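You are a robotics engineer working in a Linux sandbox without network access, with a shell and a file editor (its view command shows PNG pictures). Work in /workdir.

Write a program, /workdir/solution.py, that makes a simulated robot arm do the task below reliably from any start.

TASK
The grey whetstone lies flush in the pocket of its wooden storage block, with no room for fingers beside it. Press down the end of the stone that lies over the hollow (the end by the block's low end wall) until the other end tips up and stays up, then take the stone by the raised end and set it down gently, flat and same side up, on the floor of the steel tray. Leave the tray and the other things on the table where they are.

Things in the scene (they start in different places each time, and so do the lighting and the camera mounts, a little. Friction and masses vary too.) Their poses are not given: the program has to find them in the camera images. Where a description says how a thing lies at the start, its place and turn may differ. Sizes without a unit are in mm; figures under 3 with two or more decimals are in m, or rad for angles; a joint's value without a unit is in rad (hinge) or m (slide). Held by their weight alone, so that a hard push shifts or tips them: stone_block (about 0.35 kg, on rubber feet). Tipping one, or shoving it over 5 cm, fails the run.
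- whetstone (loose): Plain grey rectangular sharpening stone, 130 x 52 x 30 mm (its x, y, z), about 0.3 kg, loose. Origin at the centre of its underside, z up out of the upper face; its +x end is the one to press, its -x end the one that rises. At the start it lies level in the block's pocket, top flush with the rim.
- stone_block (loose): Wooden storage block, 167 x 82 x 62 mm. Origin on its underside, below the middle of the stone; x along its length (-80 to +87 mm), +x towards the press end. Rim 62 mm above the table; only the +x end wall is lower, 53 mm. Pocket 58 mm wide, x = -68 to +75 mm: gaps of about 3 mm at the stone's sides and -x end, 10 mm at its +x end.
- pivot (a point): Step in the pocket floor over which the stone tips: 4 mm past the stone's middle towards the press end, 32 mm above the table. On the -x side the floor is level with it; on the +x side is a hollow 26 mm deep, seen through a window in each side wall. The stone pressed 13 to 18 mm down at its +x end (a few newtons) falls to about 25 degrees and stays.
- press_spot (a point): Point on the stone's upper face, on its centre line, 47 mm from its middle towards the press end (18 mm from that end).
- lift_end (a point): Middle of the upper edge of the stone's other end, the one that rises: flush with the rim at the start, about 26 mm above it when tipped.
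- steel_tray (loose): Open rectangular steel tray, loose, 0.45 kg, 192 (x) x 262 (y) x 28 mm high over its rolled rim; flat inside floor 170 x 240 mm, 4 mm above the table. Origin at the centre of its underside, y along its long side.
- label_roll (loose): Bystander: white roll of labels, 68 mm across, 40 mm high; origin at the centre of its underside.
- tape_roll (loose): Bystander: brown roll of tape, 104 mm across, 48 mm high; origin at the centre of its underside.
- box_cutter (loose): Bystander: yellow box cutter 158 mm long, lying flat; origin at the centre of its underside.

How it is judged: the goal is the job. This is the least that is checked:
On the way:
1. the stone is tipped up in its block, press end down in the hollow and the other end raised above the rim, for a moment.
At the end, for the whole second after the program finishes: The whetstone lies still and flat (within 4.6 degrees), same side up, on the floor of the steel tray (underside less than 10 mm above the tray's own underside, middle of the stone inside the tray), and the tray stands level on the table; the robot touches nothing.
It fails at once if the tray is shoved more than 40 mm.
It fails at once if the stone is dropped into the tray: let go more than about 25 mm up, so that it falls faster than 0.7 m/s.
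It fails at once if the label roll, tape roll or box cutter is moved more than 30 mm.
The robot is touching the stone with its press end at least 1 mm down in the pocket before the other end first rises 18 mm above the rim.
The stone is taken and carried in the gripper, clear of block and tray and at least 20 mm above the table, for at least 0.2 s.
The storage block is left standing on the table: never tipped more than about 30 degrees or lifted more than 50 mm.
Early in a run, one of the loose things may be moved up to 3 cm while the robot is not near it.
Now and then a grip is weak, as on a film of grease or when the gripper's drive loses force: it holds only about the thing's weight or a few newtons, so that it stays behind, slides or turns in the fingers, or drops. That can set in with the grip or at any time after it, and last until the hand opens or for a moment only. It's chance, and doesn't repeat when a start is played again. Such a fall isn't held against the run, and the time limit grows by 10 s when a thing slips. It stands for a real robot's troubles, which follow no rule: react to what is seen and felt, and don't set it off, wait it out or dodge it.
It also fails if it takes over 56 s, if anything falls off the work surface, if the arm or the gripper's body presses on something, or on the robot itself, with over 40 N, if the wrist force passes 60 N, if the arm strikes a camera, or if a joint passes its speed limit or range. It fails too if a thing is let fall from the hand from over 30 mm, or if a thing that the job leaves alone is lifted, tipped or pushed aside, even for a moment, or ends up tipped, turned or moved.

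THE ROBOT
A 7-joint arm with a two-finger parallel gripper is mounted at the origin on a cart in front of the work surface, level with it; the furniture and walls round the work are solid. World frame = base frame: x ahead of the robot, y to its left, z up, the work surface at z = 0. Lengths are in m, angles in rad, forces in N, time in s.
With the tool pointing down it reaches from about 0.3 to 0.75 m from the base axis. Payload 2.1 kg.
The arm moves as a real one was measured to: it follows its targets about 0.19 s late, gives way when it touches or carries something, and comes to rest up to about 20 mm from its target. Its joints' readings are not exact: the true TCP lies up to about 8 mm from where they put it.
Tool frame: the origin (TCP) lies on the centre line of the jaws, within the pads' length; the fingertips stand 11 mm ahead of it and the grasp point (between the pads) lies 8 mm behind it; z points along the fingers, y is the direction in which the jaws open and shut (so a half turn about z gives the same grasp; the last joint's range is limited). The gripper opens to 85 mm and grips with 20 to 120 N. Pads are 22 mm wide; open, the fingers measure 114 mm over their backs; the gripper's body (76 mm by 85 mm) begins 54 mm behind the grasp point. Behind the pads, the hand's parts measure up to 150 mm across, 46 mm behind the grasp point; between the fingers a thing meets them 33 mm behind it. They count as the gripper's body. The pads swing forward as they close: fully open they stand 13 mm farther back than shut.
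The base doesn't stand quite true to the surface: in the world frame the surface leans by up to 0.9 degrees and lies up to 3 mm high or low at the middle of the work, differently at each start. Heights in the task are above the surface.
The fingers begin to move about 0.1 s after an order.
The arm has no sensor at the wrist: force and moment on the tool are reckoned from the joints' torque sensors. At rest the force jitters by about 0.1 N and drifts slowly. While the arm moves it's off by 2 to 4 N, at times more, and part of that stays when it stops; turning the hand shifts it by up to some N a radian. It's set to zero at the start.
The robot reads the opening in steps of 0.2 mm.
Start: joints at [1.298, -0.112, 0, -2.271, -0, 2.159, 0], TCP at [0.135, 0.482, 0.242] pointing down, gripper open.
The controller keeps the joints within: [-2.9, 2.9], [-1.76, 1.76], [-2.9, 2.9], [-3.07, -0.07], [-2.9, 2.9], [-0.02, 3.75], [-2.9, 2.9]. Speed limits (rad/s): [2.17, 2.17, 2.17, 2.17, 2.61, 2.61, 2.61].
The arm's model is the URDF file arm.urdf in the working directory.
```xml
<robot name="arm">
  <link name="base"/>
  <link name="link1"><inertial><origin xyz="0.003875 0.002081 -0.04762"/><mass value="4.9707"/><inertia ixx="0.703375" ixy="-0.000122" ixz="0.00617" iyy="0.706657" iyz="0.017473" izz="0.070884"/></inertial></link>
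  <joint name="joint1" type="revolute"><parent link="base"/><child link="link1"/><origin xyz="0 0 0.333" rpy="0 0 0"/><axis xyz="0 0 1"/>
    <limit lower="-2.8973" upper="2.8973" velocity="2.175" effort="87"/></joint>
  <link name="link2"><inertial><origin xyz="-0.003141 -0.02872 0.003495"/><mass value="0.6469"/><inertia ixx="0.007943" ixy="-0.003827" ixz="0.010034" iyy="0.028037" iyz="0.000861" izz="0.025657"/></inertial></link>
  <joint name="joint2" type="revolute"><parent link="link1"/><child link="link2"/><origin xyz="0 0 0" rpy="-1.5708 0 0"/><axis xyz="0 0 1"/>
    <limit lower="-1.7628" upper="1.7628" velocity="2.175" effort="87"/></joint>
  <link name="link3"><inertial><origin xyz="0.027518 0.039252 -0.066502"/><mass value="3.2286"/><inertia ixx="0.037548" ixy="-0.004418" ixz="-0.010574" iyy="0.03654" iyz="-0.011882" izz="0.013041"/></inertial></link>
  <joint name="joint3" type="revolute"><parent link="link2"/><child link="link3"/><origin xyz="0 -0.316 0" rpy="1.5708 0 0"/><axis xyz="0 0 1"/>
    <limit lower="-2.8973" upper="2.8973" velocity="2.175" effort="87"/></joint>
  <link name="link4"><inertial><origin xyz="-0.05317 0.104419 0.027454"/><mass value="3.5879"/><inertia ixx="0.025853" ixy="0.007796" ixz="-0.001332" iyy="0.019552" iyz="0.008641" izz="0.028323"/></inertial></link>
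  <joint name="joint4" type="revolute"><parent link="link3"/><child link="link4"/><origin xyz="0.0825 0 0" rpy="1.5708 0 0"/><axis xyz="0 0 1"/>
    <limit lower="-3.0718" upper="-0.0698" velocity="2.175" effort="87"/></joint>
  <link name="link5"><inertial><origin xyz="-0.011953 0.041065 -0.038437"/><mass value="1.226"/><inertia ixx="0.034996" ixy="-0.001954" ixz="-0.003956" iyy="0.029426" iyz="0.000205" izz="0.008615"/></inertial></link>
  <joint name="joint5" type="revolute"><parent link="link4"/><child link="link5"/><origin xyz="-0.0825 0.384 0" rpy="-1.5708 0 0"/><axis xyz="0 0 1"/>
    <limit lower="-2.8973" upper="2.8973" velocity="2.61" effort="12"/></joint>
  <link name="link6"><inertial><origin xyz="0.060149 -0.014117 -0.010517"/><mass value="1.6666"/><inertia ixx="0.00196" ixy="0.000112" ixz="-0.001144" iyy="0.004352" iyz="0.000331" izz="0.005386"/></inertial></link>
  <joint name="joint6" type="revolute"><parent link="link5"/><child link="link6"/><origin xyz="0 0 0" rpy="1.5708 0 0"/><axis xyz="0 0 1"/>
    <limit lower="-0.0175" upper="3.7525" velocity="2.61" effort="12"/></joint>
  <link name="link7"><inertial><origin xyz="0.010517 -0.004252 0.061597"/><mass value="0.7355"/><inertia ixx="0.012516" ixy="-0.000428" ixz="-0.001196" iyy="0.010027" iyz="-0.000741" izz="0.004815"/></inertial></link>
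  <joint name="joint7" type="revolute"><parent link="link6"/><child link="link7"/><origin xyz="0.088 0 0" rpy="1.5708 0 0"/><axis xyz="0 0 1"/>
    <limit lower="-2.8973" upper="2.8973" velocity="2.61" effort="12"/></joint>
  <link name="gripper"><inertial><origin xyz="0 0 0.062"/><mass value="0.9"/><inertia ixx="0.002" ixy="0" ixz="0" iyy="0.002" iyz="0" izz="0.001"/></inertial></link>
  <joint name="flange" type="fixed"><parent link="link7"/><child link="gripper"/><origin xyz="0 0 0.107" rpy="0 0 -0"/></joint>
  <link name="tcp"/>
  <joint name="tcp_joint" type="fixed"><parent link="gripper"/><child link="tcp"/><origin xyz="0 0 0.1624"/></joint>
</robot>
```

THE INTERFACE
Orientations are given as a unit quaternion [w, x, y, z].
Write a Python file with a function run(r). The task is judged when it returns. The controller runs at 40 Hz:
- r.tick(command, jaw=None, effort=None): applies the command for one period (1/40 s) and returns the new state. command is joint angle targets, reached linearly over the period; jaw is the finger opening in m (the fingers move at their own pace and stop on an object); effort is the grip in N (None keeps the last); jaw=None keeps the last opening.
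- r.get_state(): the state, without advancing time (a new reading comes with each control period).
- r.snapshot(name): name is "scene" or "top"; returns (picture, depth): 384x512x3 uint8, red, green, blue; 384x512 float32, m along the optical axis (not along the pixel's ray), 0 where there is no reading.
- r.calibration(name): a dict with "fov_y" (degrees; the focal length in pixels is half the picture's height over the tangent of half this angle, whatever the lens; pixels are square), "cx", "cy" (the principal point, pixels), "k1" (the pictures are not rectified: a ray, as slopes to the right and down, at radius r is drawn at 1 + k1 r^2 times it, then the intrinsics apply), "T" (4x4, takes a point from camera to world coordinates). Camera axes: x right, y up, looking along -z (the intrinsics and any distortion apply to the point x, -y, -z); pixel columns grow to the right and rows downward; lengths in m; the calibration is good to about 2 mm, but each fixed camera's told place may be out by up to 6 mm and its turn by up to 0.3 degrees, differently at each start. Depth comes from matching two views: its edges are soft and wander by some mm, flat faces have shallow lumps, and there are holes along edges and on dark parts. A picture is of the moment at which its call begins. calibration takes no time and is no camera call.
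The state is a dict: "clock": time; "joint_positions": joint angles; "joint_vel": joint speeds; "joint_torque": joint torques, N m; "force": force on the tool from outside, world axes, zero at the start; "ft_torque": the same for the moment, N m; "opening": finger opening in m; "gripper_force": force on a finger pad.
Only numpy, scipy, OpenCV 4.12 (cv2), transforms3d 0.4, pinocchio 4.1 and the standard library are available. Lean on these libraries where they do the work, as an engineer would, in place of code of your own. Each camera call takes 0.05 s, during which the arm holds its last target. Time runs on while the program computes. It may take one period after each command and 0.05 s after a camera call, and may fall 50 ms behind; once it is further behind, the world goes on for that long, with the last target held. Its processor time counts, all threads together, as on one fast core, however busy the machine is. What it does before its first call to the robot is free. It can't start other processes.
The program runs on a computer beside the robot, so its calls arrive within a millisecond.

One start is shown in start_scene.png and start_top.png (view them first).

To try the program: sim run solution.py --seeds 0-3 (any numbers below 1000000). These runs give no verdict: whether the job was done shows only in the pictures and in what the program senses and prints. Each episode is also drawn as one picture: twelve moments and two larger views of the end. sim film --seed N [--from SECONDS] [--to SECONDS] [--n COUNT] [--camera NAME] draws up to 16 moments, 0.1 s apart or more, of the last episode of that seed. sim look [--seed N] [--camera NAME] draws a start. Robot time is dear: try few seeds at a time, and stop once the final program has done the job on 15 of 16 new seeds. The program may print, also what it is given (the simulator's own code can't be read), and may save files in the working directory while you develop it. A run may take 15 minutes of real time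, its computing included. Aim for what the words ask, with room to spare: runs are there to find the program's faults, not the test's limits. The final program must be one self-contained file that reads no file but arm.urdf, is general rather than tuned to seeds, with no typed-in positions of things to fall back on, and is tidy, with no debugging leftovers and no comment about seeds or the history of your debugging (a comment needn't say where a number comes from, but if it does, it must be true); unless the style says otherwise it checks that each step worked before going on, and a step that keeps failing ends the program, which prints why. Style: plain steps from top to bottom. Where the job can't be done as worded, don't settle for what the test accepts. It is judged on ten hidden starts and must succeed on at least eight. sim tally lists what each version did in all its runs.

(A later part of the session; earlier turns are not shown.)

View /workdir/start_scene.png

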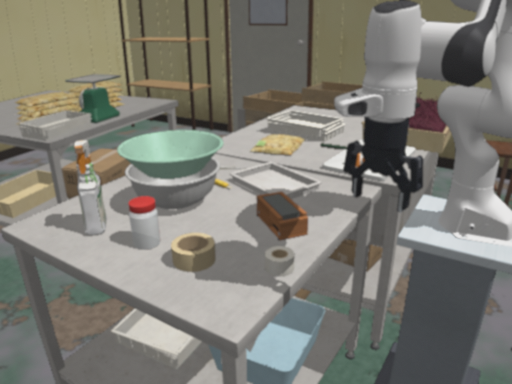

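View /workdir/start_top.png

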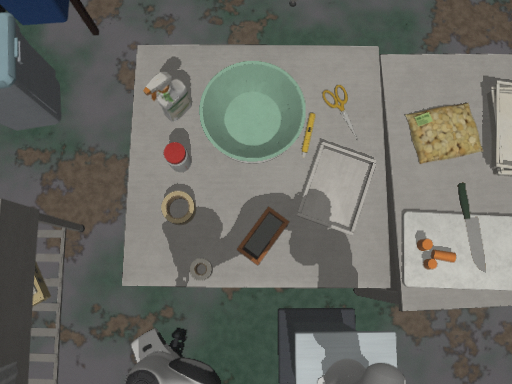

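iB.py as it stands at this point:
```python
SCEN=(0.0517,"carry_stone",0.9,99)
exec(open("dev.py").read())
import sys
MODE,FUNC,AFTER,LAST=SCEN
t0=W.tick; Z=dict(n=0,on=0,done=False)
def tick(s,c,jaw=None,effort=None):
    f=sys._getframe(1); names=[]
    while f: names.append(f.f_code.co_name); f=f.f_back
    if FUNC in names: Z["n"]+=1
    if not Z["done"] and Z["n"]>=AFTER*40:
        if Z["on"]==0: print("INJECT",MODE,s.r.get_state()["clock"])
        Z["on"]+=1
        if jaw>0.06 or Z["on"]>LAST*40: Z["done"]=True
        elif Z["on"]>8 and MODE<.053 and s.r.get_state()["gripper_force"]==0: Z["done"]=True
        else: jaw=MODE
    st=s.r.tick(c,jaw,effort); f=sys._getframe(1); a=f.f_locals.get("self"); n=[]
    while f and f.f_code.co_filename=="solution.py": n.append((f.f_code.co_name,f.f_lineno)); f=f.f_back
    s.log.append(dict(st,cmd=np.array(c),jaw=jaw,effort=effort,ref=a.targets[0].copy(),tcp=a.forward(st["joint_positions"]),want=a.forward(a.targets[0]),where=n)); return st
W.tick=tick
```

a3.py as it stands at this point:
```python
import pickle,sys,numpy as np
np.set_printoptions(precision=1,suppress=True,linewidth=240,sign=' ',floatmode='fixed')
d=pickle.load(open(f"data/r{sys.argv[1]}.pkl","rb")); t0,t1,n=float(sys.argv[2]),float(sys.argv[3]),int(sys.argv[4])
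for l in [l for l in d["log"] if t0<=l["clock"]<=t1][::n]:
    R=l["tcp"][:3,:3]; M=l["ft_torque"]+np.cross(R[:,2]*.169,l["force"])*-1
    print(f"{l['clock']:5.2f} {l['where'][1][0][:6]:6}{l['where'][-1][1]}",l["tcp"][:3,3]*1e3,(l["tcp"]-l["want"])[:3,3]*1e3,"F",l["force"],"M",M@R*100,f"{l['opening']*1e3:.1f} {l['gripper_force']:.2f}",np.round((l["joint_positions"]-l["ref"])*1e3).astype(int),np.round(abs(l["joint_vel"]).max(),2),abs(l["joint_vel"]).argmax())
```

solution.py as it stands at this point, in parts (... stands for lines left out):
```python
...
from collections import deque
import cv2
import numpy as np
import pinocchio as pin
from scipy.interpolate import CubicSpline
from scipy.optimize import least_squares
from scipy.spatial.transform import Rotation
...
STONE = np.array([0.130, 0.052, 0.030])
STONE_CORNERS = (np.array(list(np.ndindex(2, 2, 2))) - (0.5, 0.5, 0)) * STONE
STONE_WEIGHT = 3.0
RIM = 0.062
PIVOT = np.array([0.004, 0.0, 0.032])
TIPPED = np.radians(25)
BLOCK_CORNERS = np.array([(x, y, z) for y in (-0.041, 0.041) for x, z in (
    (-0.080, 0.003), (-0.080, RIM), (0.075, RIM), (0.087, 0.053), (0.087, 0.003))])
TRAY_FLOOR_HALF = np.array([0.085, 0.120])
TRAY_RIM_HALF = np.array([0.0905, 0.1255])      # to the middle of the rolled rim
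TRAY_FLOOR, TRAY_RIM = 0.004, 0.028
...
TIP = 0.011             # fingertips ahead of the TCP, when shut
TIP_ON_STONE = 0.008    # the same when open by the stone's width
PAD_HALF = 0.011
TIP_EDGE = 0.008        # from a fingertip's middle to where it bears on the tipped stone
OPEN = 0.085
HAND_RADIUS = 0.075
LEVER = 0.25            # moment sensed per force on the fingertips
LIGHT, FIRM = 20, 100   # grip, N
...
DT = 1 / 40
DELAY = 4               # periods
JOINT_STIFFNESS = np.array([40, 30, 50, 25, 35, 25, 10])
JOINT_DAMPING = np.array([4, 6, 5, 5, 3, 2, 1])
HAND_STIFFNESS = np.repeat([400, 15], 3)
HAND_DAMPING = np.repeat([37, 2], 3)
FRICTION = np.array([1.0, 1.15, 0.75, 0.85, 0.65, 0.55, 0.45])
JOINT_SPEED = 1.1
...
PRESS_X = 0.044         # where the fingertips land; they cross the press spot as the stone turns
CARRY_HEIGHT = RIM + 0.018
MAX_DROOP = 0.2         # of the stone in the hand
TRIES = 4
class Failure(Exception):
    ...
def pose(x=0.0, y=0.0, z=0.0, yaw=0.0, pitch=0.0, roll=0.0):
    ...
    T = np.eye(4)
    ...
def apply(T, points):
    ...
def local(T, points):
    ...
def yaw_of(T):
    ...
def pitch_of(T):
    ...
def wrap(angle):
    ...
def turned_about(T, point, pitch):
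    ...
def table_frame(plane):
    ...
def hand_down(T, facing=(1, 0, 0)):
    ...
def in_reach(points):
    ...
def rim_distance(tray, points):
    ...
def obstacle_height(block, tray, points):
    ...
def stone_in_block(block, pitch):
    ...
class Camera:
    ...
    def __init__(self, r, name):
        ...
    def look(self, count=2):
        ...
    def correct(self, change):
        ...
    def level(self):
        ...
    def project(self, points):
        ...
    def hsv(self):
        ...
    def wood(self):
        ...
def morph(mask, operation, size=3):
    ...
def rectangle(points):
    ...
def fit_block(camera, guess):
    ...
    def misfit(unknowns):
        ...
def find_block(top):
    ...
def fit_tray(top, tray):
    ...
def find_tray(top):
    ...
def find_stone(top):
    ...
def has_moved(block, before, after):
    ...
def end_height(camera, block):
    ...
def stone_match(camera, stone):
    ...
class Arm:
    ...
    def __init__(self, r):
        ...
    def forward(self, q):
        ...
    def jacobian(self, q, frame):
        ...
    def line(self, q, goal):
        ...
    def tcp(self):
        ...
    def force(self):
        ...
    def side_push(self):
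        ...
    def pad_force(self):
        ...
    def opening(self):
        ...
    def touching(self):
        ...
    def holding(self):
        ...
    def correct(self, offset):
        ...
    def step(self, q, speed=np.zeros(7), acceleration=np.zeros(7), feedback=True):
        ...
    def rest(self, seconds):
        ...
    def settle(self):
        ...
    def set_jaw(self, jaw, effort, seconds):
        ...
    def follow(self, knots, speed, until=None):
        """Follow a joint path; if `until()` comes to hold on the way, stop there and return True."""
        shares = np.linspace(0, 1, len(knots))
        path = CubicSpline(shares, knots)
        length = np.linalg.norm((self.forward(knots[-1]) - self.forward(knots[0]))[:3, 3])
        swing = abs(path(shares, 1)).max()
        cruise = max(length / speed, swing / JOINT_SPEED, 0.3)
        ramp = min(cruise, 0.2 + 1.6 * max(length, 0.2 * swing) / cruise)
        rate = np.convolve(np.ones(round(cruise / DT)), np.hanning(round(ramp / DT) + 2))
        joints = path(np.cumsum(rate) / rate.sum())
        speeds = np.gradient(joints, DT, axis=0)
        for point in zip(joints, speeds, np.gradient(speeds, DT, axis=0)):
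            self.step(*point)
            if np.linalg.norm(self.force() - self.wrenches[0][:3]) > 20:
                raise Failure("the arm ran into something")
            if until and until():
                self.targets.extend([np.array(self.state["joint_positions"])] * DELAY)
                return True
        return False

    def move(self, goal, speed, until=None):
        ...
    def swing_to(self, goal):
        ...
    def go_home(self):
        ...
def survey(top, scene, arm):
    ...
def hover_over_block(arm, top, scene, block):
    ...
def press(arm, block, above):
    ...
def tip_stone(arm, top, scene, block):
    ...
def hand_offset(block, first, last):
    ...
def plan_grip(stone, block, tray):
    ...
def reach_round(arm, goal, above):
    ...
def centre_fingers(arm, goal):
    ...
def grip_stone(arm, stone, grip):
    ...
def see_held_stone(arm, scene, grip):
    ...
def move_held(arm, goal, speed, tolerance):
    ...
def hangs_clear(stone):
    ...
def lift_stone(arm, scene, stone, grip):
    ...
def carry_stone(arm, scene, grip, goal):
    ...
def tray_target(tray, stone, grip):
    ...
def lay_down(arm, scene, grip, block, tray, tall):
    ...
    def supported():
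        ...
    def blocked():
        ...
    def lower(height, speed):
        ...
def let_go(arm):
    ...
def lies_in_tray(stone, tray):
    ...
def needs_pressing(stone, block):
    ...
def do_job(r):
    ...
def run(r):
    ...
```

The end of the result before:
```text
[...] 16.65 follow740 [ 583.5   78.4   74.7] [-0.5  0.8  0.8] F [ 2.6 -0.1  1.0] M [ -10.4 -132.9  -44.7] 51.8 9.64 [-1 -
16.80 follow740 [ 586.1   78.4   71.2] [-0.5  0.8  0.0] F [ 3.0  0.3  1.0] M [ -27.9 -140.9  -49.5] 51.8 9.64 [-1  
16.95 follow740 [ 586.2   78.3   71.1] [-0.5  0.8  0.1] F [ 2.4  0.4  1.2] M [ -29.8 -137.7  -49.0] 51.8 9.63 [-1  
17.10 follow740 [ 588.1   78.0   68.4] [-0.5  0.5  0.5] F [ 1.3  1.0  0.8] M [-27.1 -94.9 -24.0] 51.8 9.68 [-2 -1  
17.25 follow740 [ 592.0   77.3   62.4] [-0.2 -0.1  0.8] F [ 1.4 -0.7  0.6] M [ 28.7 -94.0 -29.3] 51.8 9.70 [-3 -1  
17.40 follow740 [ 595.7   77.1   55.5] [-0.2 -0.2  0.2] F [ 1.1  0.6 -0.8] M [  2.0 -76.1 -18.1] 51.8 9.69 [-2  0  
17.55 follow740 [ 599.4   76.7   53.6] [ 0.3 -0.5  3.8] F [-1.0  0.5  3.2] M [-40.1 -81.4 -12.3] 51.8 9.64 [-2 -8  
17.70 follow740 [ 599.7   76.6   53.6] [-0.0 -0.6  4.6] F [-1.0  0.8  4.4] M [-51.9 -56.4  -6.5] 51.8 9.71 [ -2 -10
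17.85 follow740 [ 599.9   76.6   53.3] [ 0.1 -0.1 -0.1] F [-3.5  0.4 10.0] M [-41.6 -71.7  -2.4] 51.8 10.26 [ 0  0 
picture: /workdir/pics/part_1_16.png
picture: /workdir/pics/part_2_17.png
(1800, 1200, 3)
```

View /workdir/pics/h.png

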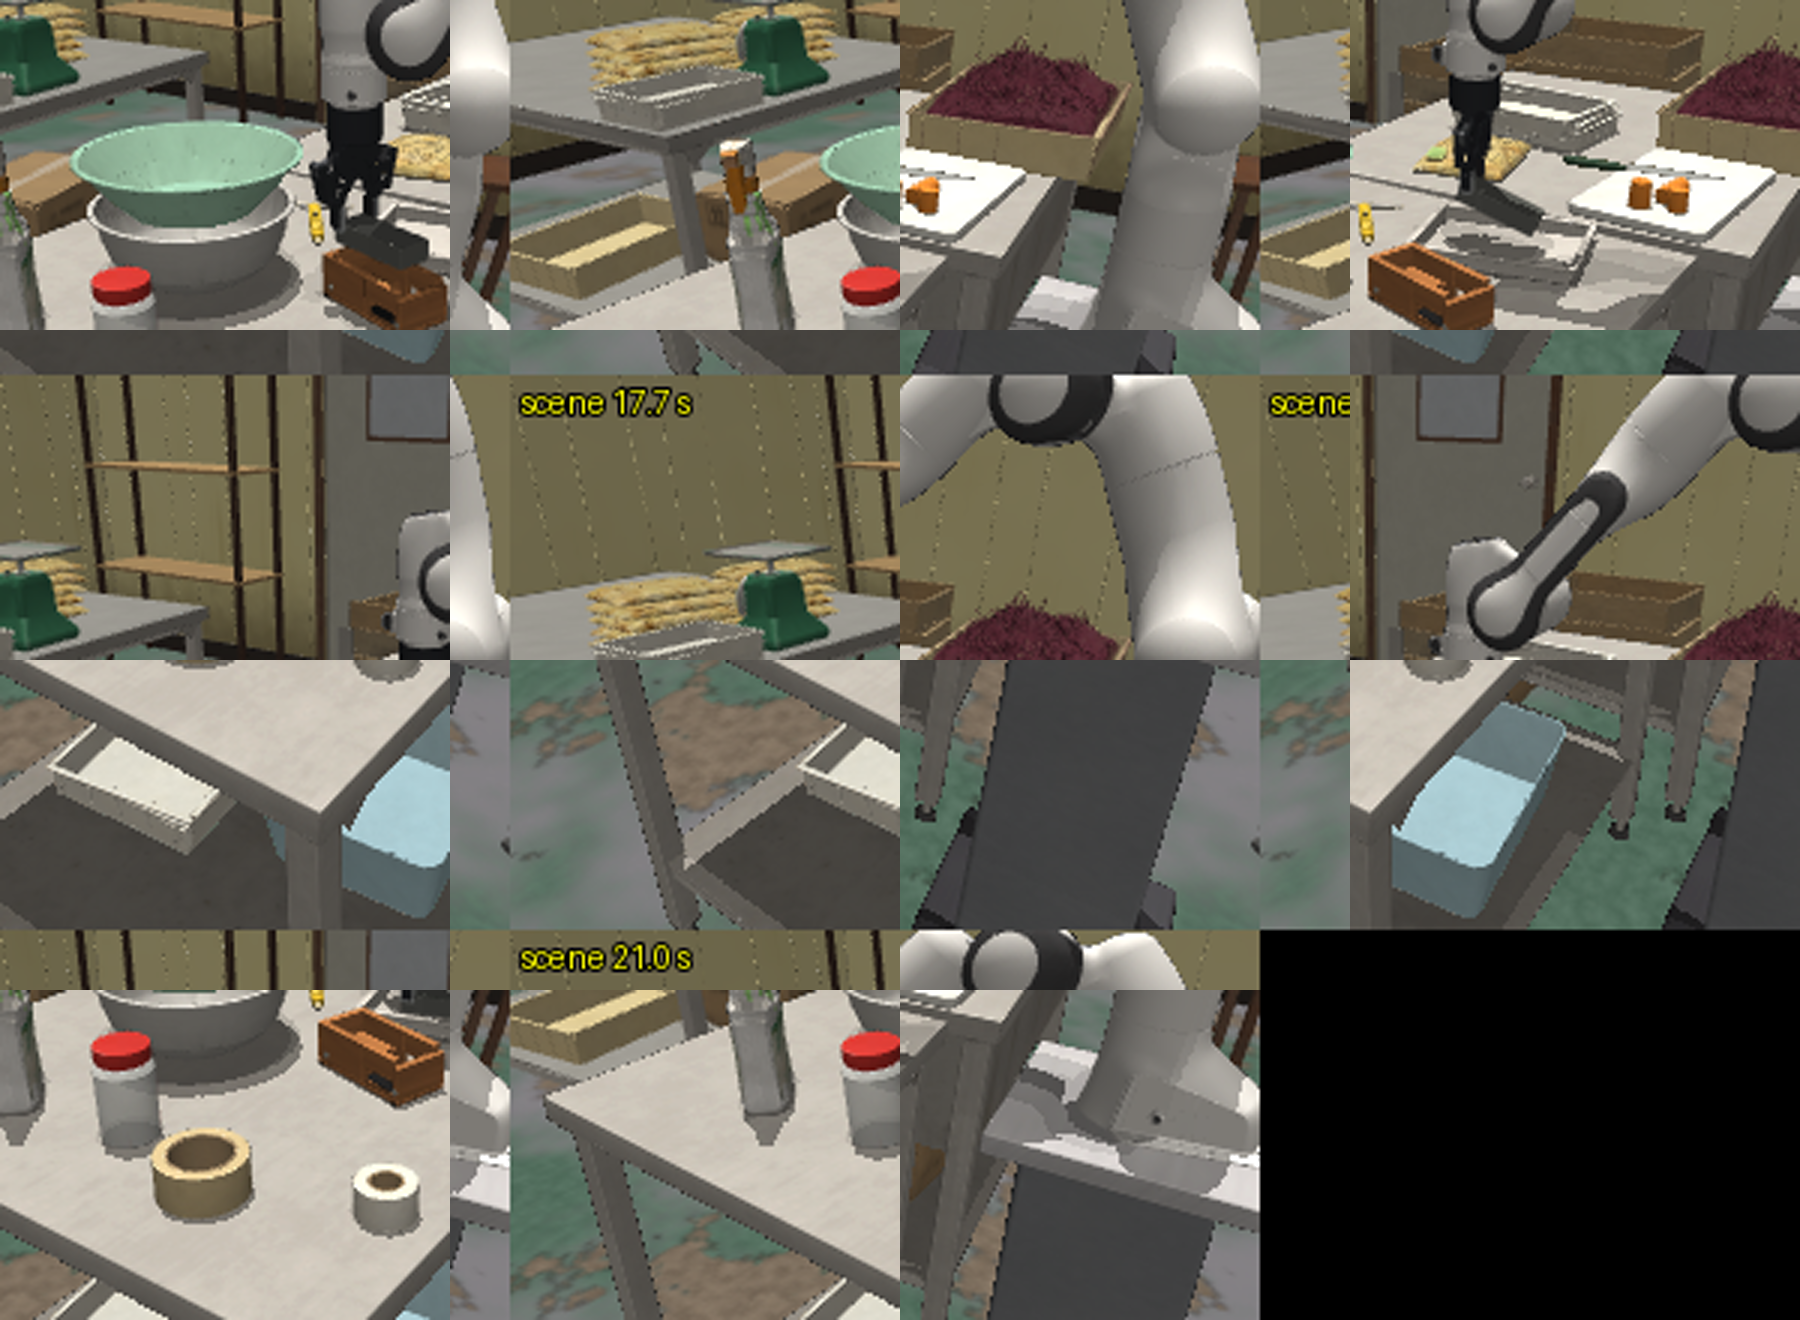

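```bash
cd /workdir; cat > ed8.py <<'E'
exec(open("ed1.py").read().split("rep('''")[0])
rep('''                self.targets.extend([np.array(self.state["joint_positions"])] * DELAY)
''','''                coast = np.array(self.state["joint_vel"]) * DELAY * DT
                self.targets.extend([self.state["joint_positions"] + coast] * DELAY)
''')
open("solution.py","w").write(s)
E
python3 ed8.py; sim run iB.py --seeds 17-18; sed -n '470,745p' solution.py
```

```text
seed 17: ran (40.18 s, 0.35 s of it while the program computed)
  peaks (forces smoothed over 0.04 s; joint_speed as a share of its limit): {'wrist_N': 11.17, 'joint_speed': 0.44}
  printed:
    DBG press [0.0434 0.     0.0784] [0.0517 0.0002 0.0607] 0.0175
    DBG dx 0.005
    DBG plan -0.051 0.0141
    DBG gap 0.0063
    DBG push 1.07 0.49 0.053938
    DBG grip 0.049413000000000006 103.01 [ 0.0003 -0.0011  0.0006]
    DBG held [0.67 0.31 0.12 0.15 0.19 0.19 0.18 0.22 0.2  0.15] 0.049413000000000006 103.58
    INJECT 0.0517 15.6
    The grip is slipping.
    DBG held [-0.43 -0.37 -0.27 -0.04  0.15  0.36  0.61  0.33  0.23  0.18] 0.051766 9.51
    DBG held [-0.4  -0.34 -0.22 -0.02  0.18  0.37  0.72  0.4   0.28  0.23] 0.051766 9.51
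    DBG laid [0.5505 0.06   0.0285] [-3.4  2.5  9.7] 10.544808804988861
    DBG seen [ 0.0408 -0.0628  0.014 ] [-0.0988  0.1501  0.014 ] [9.7 9.7]
    The stone is not flat in the tray; taking it again.
    DBG plan -0.020999999999999998 0.0145
    DBG gap 0.0023
    DBG grip 0.049775 104.29 [ 0.0005 -0.0006 -0.0005]
    DBG held [ 0.55  0.5   0.22  0.05 -0.04 -0.11 -0.17 -0.2  -0.17 -0.17] 0.049775 103.85
    DBG held [ 0.58  0.52  0.26  0.09 -0.03 -0.12 -0.22 -0.25 -0.24 -0.21] 0.049775 103.93
    DBG laid [0.5051 0.0274 0.0021] [1.2 1.2 5. ] 104.37842130661011
    DBG seen [ 0.0128 -0.0074  0.0032] [-0.0594  0.1951  0.0032] [0.1 0.1]
    The stone lies flat in the tray.
    log 22
seed 18: ran (30.99 s, 0.22 s of it while the program computed)
  peaks (forces smoothed over 0.04 s; joint_speed as a share of its limit): {'wrist_N': 10.75, 'joint_speed': 0.43}
  printed:
    DBG press [ 0.0437 -0.0007  0.0859] [ 0.0509 -0.0005  0.0701] 0.0172
    DBG dx 0.0016
    DBG plan -0.051 0.0141
    DBG gap 0.0032
    DBG grip 0.049413000000000006 101.65 [ 0.0001 -0.0011 -0.001 ]
    DBG held [ 0.77  0.33 -0.02 -0.07  0.2   0.25  0.2   0.13  0.06  0.05] 0.049413000000000006 102.85
    INJECT 0.0517 12.5917
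    The grip is slipping.
    DBG held [-0.02  0.1   0.3   0.33  0.77  0.52  0.29  0.19  0.14  0.1 ] 0.051766 9.7
    DBG held [0.02 0.15 0.33 0.35 0.75 0.45 0.23 0.15 0.12 0.08] 0.051766 9.7
    DBG laid [0.4965 0.1551 0.0307] [-3.7  2.2  9.2] 11.451036036014557
    DBG seen [0.1344 0.0719 0.0196] [-0.1546  0.0689  0.0196] [1.3 1.3]
    The stone is not flat in the tray; taking it again.
    DBG plan -0.0 0.018
    DBG gap -0.0008
    DBG grip 0.028055 101.02 [ 0.0001 -0.0004 -0.0007]
    Stopped: the stone is not in sight, or does not lie on a broad face.
    log 21
seed 17 drawn, picture: /workdir/pics/film_37_17.png
seed 18 drawn, picture: /workdir/pics/film_37_18.png
2 run
        if looks_left:
            print("The block seems to have moved; looking again.")
            arm.go_home()
            scene.look()
            top.look()
            block = fit_block(top, block)
    return block


def press(arm, block, above):
    """Press from a pose above the stone until the stone bottoms out. Returns where it was first and last felt."""
    arm.move(above, 0.1, arm.touching)
    arm.settle()
    if not arm.move(pose(z=-0.042) @ above, 0.02, arm.touching):
        raise Failure("the fingers did not find the stone")
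    first = arm.tcp()[:3, 3]
    touch = pose(*first - above[:3, 3]) @ above
    # The upper face moves towards the end wall as it tips; fingertips that did not go with it would jam it.
    for way in ((0.008, 0, -0.010), (0.008, 0, -0.026)):
        if arm.move(pose(*block[:3, :3] @ way) @ touch, 0.02, lambda: arm.pad_force() > 3):
            break
    return local(block, first), local(block, arm.tcp()[:3, 3])


def tip_stone(arm, top, scene, block):
    """Press the stone until it stays tipped. Returns the block's pose and the first and last touch."""
    block = hover_over_block(arm, top, scene, block)
    for x, y in ((0, 0), (0.006, 0.008), (0.006, -0.008), (-0.008, 0)):
        first, last = press(arm, block, block @ pose(PRESS_X + x, y, RIM + TIP + 0.018) @ hand_down(block))
        arm.move(pose(z=0.065) @ arm.tcp(), 0.12)
        scene.look()
        print("DBG press", first.round(4), last.round(4), round(end_height(scene, block), 4))
        if end_height(scene, block) > 0.011:
            return block, first, last
        print("The stone did not tip; pressing again.")
    raise Failure("the stone does not tip")


def hand_offset(block, first, last):
    """The first touch on the level stone tells the hand's height; the depth of the last, its place on the slope."""
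    depth = first[2] - last[2]
    edge = PIVOT[0] + (depth + STONE[2] * (1 / np.cos(TIPPED) - 1)) / np.tan(TIPPED)
    print("DBG dx", round(edge + TIP_EDGE - last[0], 4))
    along = np.clip(edge + TIP_EDGE - last[0], -0.010, 0.010)
    return block[:3, :3] @ (along, 0, RIM + TIP - first[2])


def plan_grip(stone, block, tray):
    """Place along the stone, as near its middle as the fingers have room, and depth of the grip."""
    tips = np.array([(x, side * y, STONE[2]) for x in (-PAD_HALF, 0, PAD_HALF)
                     for side in (-1, 1) for y in (0.026, 0.036, 0.046, 0.057)])
    places = -np.linspace(0, 0.051, 18)
    depths = []
    for x in places:
        points = apply(stone, tips + (x, 0, 0))
        room = (points[:, 2] - obstacle_height(block, tray, points)).min() - 0.003
        depths.append(min(room / stone[2, 2], 0.018))
    best = np.argmax(np.minimum(depths, 0.014))
    if depths[best] < 0.006:
        raise Failure("there is no room for the fingers beside the stone")
    return places[best], depths[best]


def reach_round(arm, goal, above):
    """Lower the open fingers to either side of the stone, trying to the sides if one lands on something."""
    for side in (0, 0.009, -0.009):
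        arm.move(above @ pose(y=side), 0.15)
        blocked = arm.move(goal @ pose(y=side), 0.06, arm.touching)
        if not blocked or np.linalg.norm(local(goal @ pose(y=side), arm.tcp()[:3, 3])) < 0.004:
            arm.correct(-side * goal[:3, 1])
            arm.settle()
            return
        print("A finger landed on something; reaching again.")
        arm.move(above @ pose(y=side), 0.1)
    raise Failure("the fingers do not get round the stone")


def centre_fingers(arm, goal):
    """Close gently until a finger touches, then shift the hand so that both will touch together."""
    arm.rest(0.2)
    before = arm.side_push()
    while arm.jaw > STONE[1] - 0.005 and not arm.touching():
        before = arm.side_push()
        arm.set_jaw(arm.jaw - 0.001, LIGHT, DT)
    gap = arm.opening() - STONE[1]
    print("DBG gap", round(gap, 4))
    if arm.touching() and gap > 0.005:
        arm.rest(0.2)
        push = arm.side_push() - before
        print("DBG push", round(push, 2), round(arm.pad_force(), 2), arm.opening())
        if abs(push) > 0.25:
            arm.jaw = STONE[1] + gap
            arm.correct(-np.sign(push) * gap / 2 * goal[:3, 1])
            arm.move(goal, 0.05)
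            arm.settle()


def grip_stone(arm, stone, grip):
    """Grip the stone and feel that the grip is firm. Returns False if the stone is not between the fingers."""
    arm.jaw, arm.effort = OPEN, LIGHT
    reach_round(arm, stone @ grip, stone @ pose(z=0.045) @ grip)
    centre_fingers(arm, stone @ grip)
    for _ in range(TRIES):
        arm.set_jaw(0.0, LIGHT, 0.35)
        arm.set_jaw(0.0, FIRM, 0.25)
        print("DBG grip", arm.opening(), round(arm.pad_force(), 2), local(stone @ grip, arm.tcp()[:3, 3]).round(4))
        if not arm.holding():
            return False
        if arm.pad_force() > 0.9 * FIRM:
            arm.load = STONE_WEIGHT
            return True
        print("The grip is weak; gripping again.")
        arm.set_jaw(0.075, LIGHT, 0.45)
    raise Failure("the grip stays weak")


def see_held_stone(arm, scene, grip):
    """The pose of the stone in the hand, and the angle by which it has drooped about the pads."""
    scene.look()
    firm = arm.tcp() @ np.linalg.inv(grip)
    pads = apply(grip, (0, 0, 0.001))
    droops = np.radians([0, 8, 16, 24, 32, 40, 50, 60, 70, 80])
    stones = [turned_about(firm, pads, droop) for droop in droops]
    matches = [stone_match(scene, stone) for stone in stones]
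    best = np.argmax(matches)
    print("DBG held", np.round(matches, 2), arm.opening(), round(arm.pad_force(), 2))
    return stones[best], droops[best]


def move_held(arm, goal, speed, tolerance):
    """Move with the stone in the hand. Stops and returns False if the pad force changes by over the tolerance."""
    squeeze = arm.pad_force()
    if arm.move(goal, speed, lambda: abs(arm.pad_force() - squeeze) > tolerance):
        print("The grip is slipping.")
        arm.rest(0.3)
        return False
    return True


def hangs_clear(stone):
    return apply(stone, STONE_CORNERS)[:, 2].min() > TRAY_RIM + 0.008


def lift_stone(arm, scene, stone, grip):
    """Lift the stone above the block's rim and level it on the way. If it slips, put it back and return False."""
    height = max(CARRY_HEIGHT, stone[2, 3] + 0.02)
    clear = pose(*stone[:2, 3], height, yaw_of(stone)) @ pose(x=-0.03 * np.sin(pitch_of(stone)))
    if move_held(arm, clear @ grip, 0.05, tolerance=3.0) and see_held_stone(arm, scene, grip)[1] < MAX_DROOP:
        return True
    if arm.holding():
        arm.set_jaw(0.0, LIGHT, 0.2)
        weighed = arm.force()[2]
        arm.move(stone @ grip, 0.04, lambda: arm.force()[2] - weighed > 8)
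    return False


def carry_stone(arm, scene, grip, goal):
    """Carry the stone to the goal. After a slip, go on only if it is still held and hangs clear of the tray."""
    for _ in range(TRIES):
        if move_held(arm, goal @ grip, 0.2, tolerance=0.5):
            return
        if not arm.holding() or not hangs_clear(see_held_stone(arm, scene, grip)[0]):
            return


def tray_target(tray, stone, grip):
    """The stone over the middle of the tray and along it, by the least turn that the last joint allows."""
    options = [pose(*tray[:2, 3], CARRY_HEIGHT, yaw_of(tray) + side * np.pi / 2) for side in (1, -1)]
    outward = np.arctan2(tray[1, 3], tray[0, 3])
    options = [T for T in options if abs(wrap(yaw_of(T @ grip) - outward)) < 2.2]
    return min(options, key=lambda T: abs(wrap(yaw_of(T) - yaw_of(stone))))


def lay_down(arm, scene, grip, block, tray, tall):
    """Lower the held stone until it is felt to rest on what is under it."""
    stone, droop = see_held_stone(arm, scene, grip)
    weighed = arm.force()

    def supported():
        return arm.force()[2] - weighed[2] > STONE_WEIGHT + 1.5 or not arm.holding()

    def blocked():
        return np.linalg.norm(arm.force() - weighed) > 9 or not arm.holding()

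    def lower(height, speed):
        return arm.move(pose(z=height - arm.tcp()[2, 3]) @ arm.tcp(), speed, supported)

    corners = apply(stone, STONE_CORNERS)
    gap = (corners[:, 2] - obstacle_height(block, tray, corners)).min()
    if gap > 0.02:
        lower(arm.tcp()[2, 3] - gap + 0.016, 0.1)
        arm.rest(0.15)
    if gap > 0:
        lower(TIP, 0.02)

    # A light grip acts as a hinge, which lets the stone settle flat if only one end is down.
    arm.set_jaw(0.0, LIGHT, 0.25)
    if droop > MAX_DROOP:
        hand, lever = arm.tcp(), grip[:3, 3] - (STONE[0] / 2, 0, 0)
        for pitch in np.linspace(pitch_of(stone), 0, 5)[1:]:
            goal = pose(*(pose(yaw=yaw_of(stone), pitch=pitch) - stone)[:3, :3] @ lever) @ hand
            too_near = (np.linalg.norm(tall - goal[:2, 3], axis=1) < HAND_RADIUS).any()
            if too_near or arm.move(goal, 0.05, blocked):
                break
    if not lower(TIP, 0.02):
        print("The stone's support was not felt; letting go with the fingertips at the surface.")
    print("DBG laid", (arm.tcp() @ np.linalg.inv(grip))[:3, 3].round(4), (arm.force() - weighed).round(1), arm.pad_force())


def let_go(arm):
    """Open the fingers and draw them back, then clear the cameras' view."""
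    arm.load = 0.0
    arm.rest(0.1)
    arm.set_jaw(0.075, LIGHT, 0.45)
    back = arm.tcp() @ pose(z=-0.04)
    arm.move(pose(z=max(0.13 - back[2, 3], 0.02)) @ back, 0.15)
    arm.go_home()


def lies_in_tray(stone, tray):
    corners = local(tray, apply(stone, STONE_CORNERS))
    return ((abs(corners[:, :2]) < TRAY_FLOOR_HALF + 0.004).all() and stone[2, 2] > np.cos(0.12)
            and abs(stone[2, 3] - TRAY_FLOOR) < 0.008)


def needs_pressing(stone, block):
    in_pocket = (abs(local(block, stone[:3, 3]) - (0, 0, PIVOT[2])) < 0.012).all()
    return in_pocket and pitch_of(stone) < TIPPED - 0.09


def do_job(r):
    top, scene, arm = Camera(r, "top"), Camera(r, "scene"), Arm(r)

    # Find the things, tip the stone up, and learn from the touch where the hand really is.
    block, tray, tall = survey(top, scene, arm)
    block, first, last = tip_stone(arm, top, scene, block)
    arm.correct(hand_offset(block, first, last))
    stone = stone_in_block(block, TIPPED)

    for _ in range(TRIES):
        # Take the stone, by its raised end while it is in the block, and lay it where the tray is now.
        x, depth = plan_grip(stone, block, tray)
        grip = pose(x, 0, STONE[2] - depth + TIP_ON_STONE) @ hand_down(stone, arm.tcp()[:3, 0])
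        print("DBG plan", x, round(depth, 4))
        if grip_stone(arm, stone, grip) and lift_stone(arm, scene, stone, grip):
            top.look()
            tray = fit_tray(top, tray)
            carry_stone(arm, scene, grip, tray_target(tray, stone, grip))
            if arm.holding():
                lay_down(arm, scene, grip, block, tray, tall)
        let_go(arm)

        # See where it lies, and go back for it unless that is flat in the tray.
        scene.look()
        top.look(4)
        stone, tray, block = find_stone(top), fit_tray(top, tray), fit_block(top, block)
        print("DBG seen", local(tray, stone[:3, 3]).round(4), local(block, stone[:3, 3]).round(4), np.degrees([pitch_of(stone), np.arccos(stone[2, 2])]).round(1))
        if lies_in_tray(stone, tray):
            print("The stone lies flat in the tray.")
            return
        print("The stone is not flat in the tray; taking it again.")
        if needs_pressing(stone, block):
            block, _, _ = tip_stone(arm, top, scene, block)
            stone = stone_in_block(block, TIPPED)
        else:
            arm.swing_to(pose(z=0.04) @ stone @ pose(z=0.07) @ hand_down(stone))
    raise Failure(f"the stone is not in the tray after {TRIES} tries")


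def run(r):
    try:
        do_job(r)
    except Failure as reason:
        print(f"Stopped: {reason}.")
```

View /workdir/pics/film_37_18.png

```bash
cd /workdir; sim film --seed 18 --from 12.4 --to 19 --n 9; python3 a3.py 21 12.4 19 6 | cut -c1-115; cp $(ls -t pics/part_*_18.png | head -1) pics/h.png
```

View /workdir/pics/h.png

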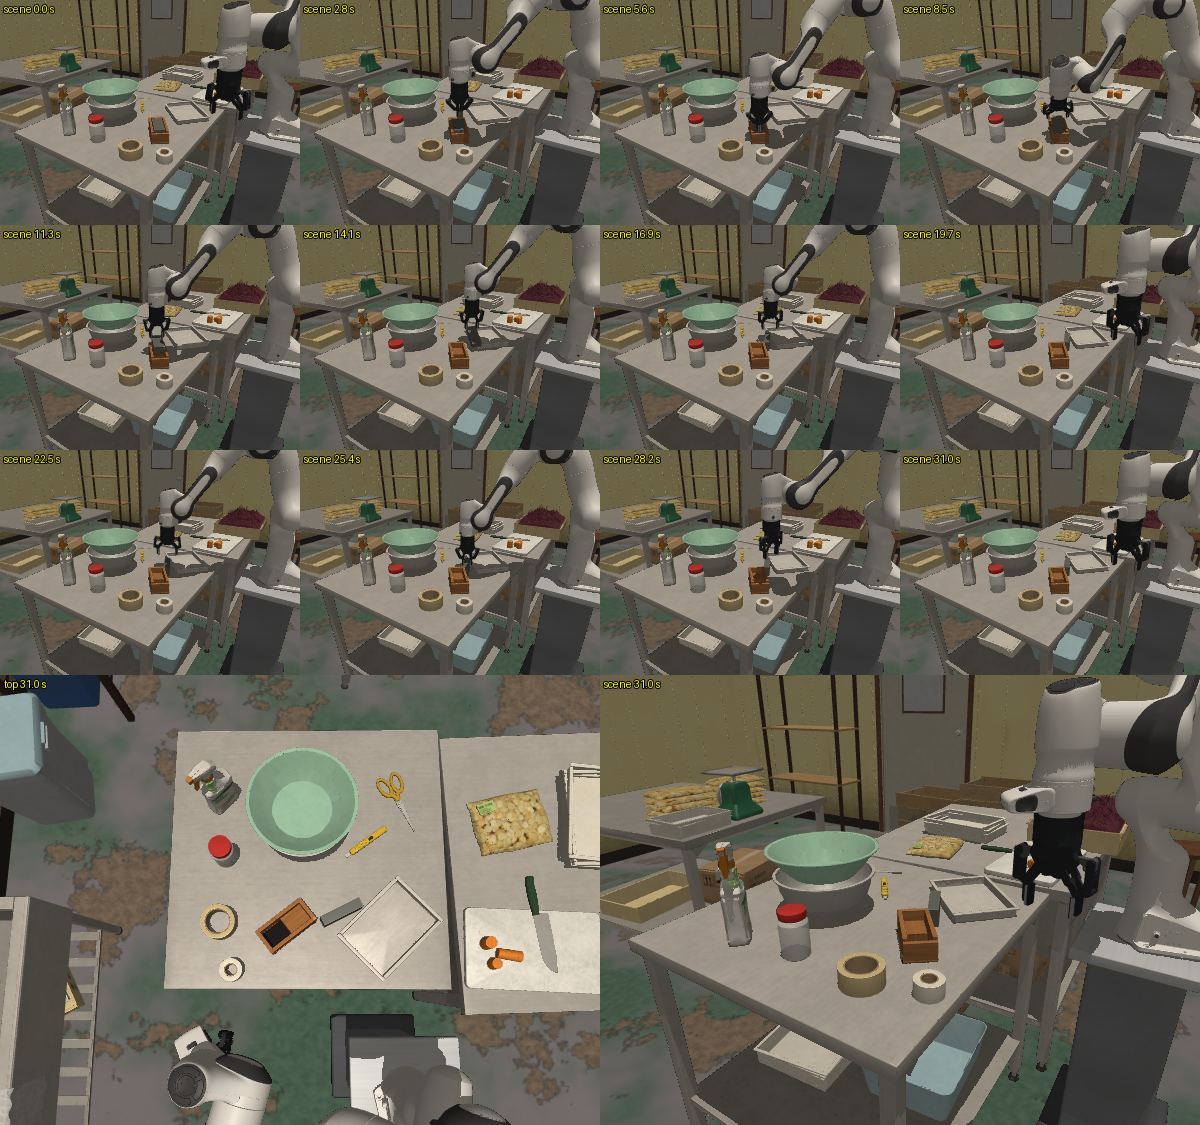

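```text
picture: /workdir/pics/part_3_18.png
12.42 follow741 [ 516.4  219.4  102.6] [ 2.3 -0.3 -1.3] F [ 3.7  0.2 -2.4] M [-35.5 -38.4  64.0] 49.4 102.94 [-3 10
12.57 follow741 [ 514.0  189.1  102.5] [ 1.6 -0.8 -1.4] F [ 3.9  0.8 -3.7] M [-60.1 -24.6  61.5] 49.4 102.97 [-3  8
12.72 follow741 [ 511.6  160.0  102.6] [ 0.9  0.1 -1.3] F [ 3.6 -0.7 -3.4] M [-44.7 -46.2  62.6] 51.2 38.35 [-2  6 
12.87 rest  741 [ 510.6  135.6  103.3] [ 0.7 -5.3  0.5] F [ 5.4 -4.3 -5.8] M [-32.8 -74.8  88.3] 51.8 8.83 [-7 -2 -
13.02 rest  741 [ 510.7  135.3  103.4] [ 0.7 -5.5  0.5] F [ 4.8 -1.8 -1.6] M [-23.5 -98.2  92.2] 51.8 9.70 [-10  -2
13.37 rest  741 [ 509.8  138.6  103.3] [-0.2 -2.3  0.5] F [ 3.7 -1.9 -2.2] M [-15.7 -81.9  69.3] 51.8 9.45 [-7 -2  
13.52 follow741 [ 509.8  138.6  103.3] [-0.2 -2.3  0.5] F [ 3.6 -1.9 -1.9] M [-13.0 -82.0  67.7] 51.8 9.45 [-7 -2  
13.67 follow741 [ 509.5  139.3  103.0] [-0.6 -1.2  0.6] F [ 2.9 -1.9 -1.5] M [ -4.7 -78.4  61.4] 51.8 9.43 [-5 -3  
13.82 follow741 [ 510.3  138.9   99.8] [-2.0  1.7  1.3] F [ 2.4 -0.8 -0.8] M [-20.0 -84.8  55.2] 51.8 9.57 [ 0 -6  
13.97 follow741 [ 512.7  136.5   96.2] [-2.4  3.7  2.9] F [ 3.2  0.3 -1.7] M [-43.3 -78.8  69.4] 51.8 9.37 [  3 -10
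14.12 follow741 [ 515.3  133.4   93.5] [-1.3  2.8  2.9] F [ 3.7 -1.2 -1.1] M [-25.7 -97.9  74.7] 51.8 9.34 [ 2 -9  
14.27 follow741 [ 516.0  131.9   92.1] [-0.7  1.4  1.6] F [ 4.2 -0.7 -0.2] M [ -25.5 -104.8   83.0] 51.8 9.36 [ 1 -
14.42 follow741 [ 517.8  130.1   88.5] [-0.2  1.1  1.2] F [ 4.5 -0.7 -0.6] M [-38.5 -98.7  87.5] 51.8 9.34 [ 0 -3  
14.57 follow741 [ 520.6  127.1   82.2] [ 0.0  1.0  1.4] F [ 4.0 -0.3 -1.5] M [-41.5 -85.6  80.2] 51.8 9.32 [-1 -3  
14.72 follow741 [ 522.2  125.2   77.8] [ 0.0  1.1  1.1] F [ 3.5 -0.1 -1.8] M [-37.4 -68.7  63.9] 51.8 9.36 [ 0 -2  
14.87 follow741 [ 522.3  125.0   77.4] [-0.0  0.9  0.8] F [ 3.2  0.5 -1.5] M [-42.0 -63.1  62.0] 51.8 9.36 [ 0 -2  
15.02 follow741 [ 523.0  124.0   74.9] [-0.0  0.8  0.9] F [ 1.7  0.6 -0.2] M [ -8.4 -57.6  40.2] 51.8 9.39 [ 0 -2  
15.17 follow741 [ 525.1  121.4   68.2] [ 0.2  0.4  0.9] F [ 3.2  0.2 -0.8] M [-25.7 -79.0  63.0] 51.8 9.42 [ 0 -2  
15.32 follow741 [ 526.7  119.2   62.4] [ 0.2 -0.1  0.4] F [ 4.0  0.0 -1.6] M [-41.3 -79.1  67.5] 51.8 9.38 [ 0 -1  
15.47 follow741 [ 526.8  119.0   61.5] [ 0.2 -0.1  0.1] F [ 3.5 -0.8 -1.2] M [-35.2 -67.9  63.3] 51.8 9.38 [ 0  0  
15.62 follow741 [ 527.1  118.5   60.1] [ 0.1 -0.2  0.4] F [ 3.5  0.0 -0.5] M [-33.2 -72.7  68.6] 51.8 9.37 [ 0 -1 -
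15.77 follow741 [ 528.8  117.2   54.5] [ 0.6 -0.1  1.6] F [-1.6 -0.0 15.6] M [-93.3 -83.8  56.5] 51.8 12.12 [ 2 -3 
15.92 rest  741 [ 531.0  116.6   54.7] [-0.7 -0.0 -0.3] F [ 1.0  0.9  4.7] M [-30.8 -75.8  51.0] 51.8 10.73 [ 0 -1 
16.07 rest  741 [ 531.1  116.5   54.7] [-0.6 -0.1 -0.2] F [ 2.7  0.1  1.3] M [-28.8 -58.4  52.4] 54.1 0.00 [ 0 -1  
16.22 rest  741 [ 530.8  116.4   54.1] [-0.9 -0.2 -0.8] F [ 3.8  0.7  1.6] M [-36.5 -61.5  60.4] 74.4 0.00 [ 0  0  
16.37 rest  741 [ 531.0  116.3   53.9] [-0.7 -0.3 -1.0] F [ 3.8  0.2  1.3] M [-32.5 -64.3  58.1] 74.9 0.00 [ 0  1  
16.52 follow741 [ 531.0  116.3   53.9] [-0.7 -0.3 -1.0] F [ 3.4  0.0  1.1] M [-32.4 -59.8  56.3] 74.9 0.00 [ 0  1  
16.67 follow741 [ 531.6  116.2   55.2] [-0.0 -0.4 -2.7] F [ 3.1 -0.6  0.2] M [-25.5 -69.4  60.9] 74.9 0.00 [ 0  5  
16.82 follow741 [ 533.4  115.8   66.8] [ 1.9 -0.7 -5.5] F [ 4.8 -0.4 -1.0] M [-58.9 -70.4  82.4] 74.9 0.00 [-3 13  
16.97 follow741 [ 533.7  115.5   89.2] [ 2.4 -0.9 -5.2] F [ 3.8  0.7  0.2] M [-52.5 -48.7  68.1] 74.9 0.00 [ -4  14
17.12 follow741 [ 533.5  115.8  113.5] [ 2.4 -0.5 -2.4] F [ 4.8 -0.3  2.3] M [-37.6 -82.9  81.7] 74.9 0.00 [ -3   9
17.27 follow741 [ 531.8  116.0  127.5] [ 0.9 -0.2 -0.7] F [ 4.1  0.4  0.4] M [-62.4 -49.7  69.9] 74.9 0.00 [ -3   2
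17.42 follow741 [ 531.3  116.0  129.7] [ 0.4 -0.3 -0.3] F [ 3.9  0.6 -0.6] M [-67.2 -45.9  67.7] 74.9 0.00 [ -3   1
17.57 follow741 [ 531.3  116.1  129.7] [ 0.4 -0.3 -0.3] F [ 4.1  0.1 -0.4] M [-61.6 -52.5  70.6] 74.9 0.00 [-3  1  
17.72 follow741 [ 530.0  120.7  129.9] [ 0.4 -0.1 -0.9] F [ 3.9 -1.6 -0.2] M [-37.9 -67.0  67.9] 74.9 0.00 [ 0  2  
17.87 follow741 [ 524.8  139.0  132.9] [ 0.5  0.3 -1.3] F [ 5.6 -2.8  1.2] M [ -20.1 -111.0   88.6] 74.9 0.00 [ 2  
18.02 follow741 [ 511.8  177.1  140.7] [ 1.0  0.7 -1.0] F [ 5.0 -2.5 -0.5] M [-23.3 -85.1  67.1] 74.9 0.00 [-1  4  
18.17 follow741 [ 487.2  231.0  152.2] [ 1.9  0.8 -0.5] F [ 4.2 -0.2 -1.1] M [-44.4 -48.1  49.2] 74.9 0.00 [-3  5  
18.32 follow741 [ 450.5  290.1  165.3] [ 2.4  1.6 -0.4] F [ 4.2 -0.3  0.0] M [ -2.4 -67.4  49.9] 74.9 0.00 [-3  7  
18.47 follow741 [ 404.6  344.4  178.6] [ 2.0  2.2 -0.6] F [ 3.0  1.4  0.7] M [ -3.7 -57.0  38.4] 74.9 0.00 [-2  9  
18.62 follow741 [ 351.8  390.5  191.9] [ 1.2  2.1 -0.7] F [ 2.7  0.7  1.2] M [ 21.7 -54.1  15.2] 74.9 0.00 [-1  8  
18.77 follow741 [ 294.2  427.9  205.3] [ 0.7  1.5 -0.7] F [ 0.4  0.6 -1.5] M [-17.6   7.8   0.2] 74.9 0.00 [-1  6  
18.92 follow741 [ 235.9  455.6  218.0] [ 0.5  1.0 -0.7] F [ 0.7  1.0  0.4] M [ 12.4 -21.8   8.6] 74.9 0.00 [-1  4
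```

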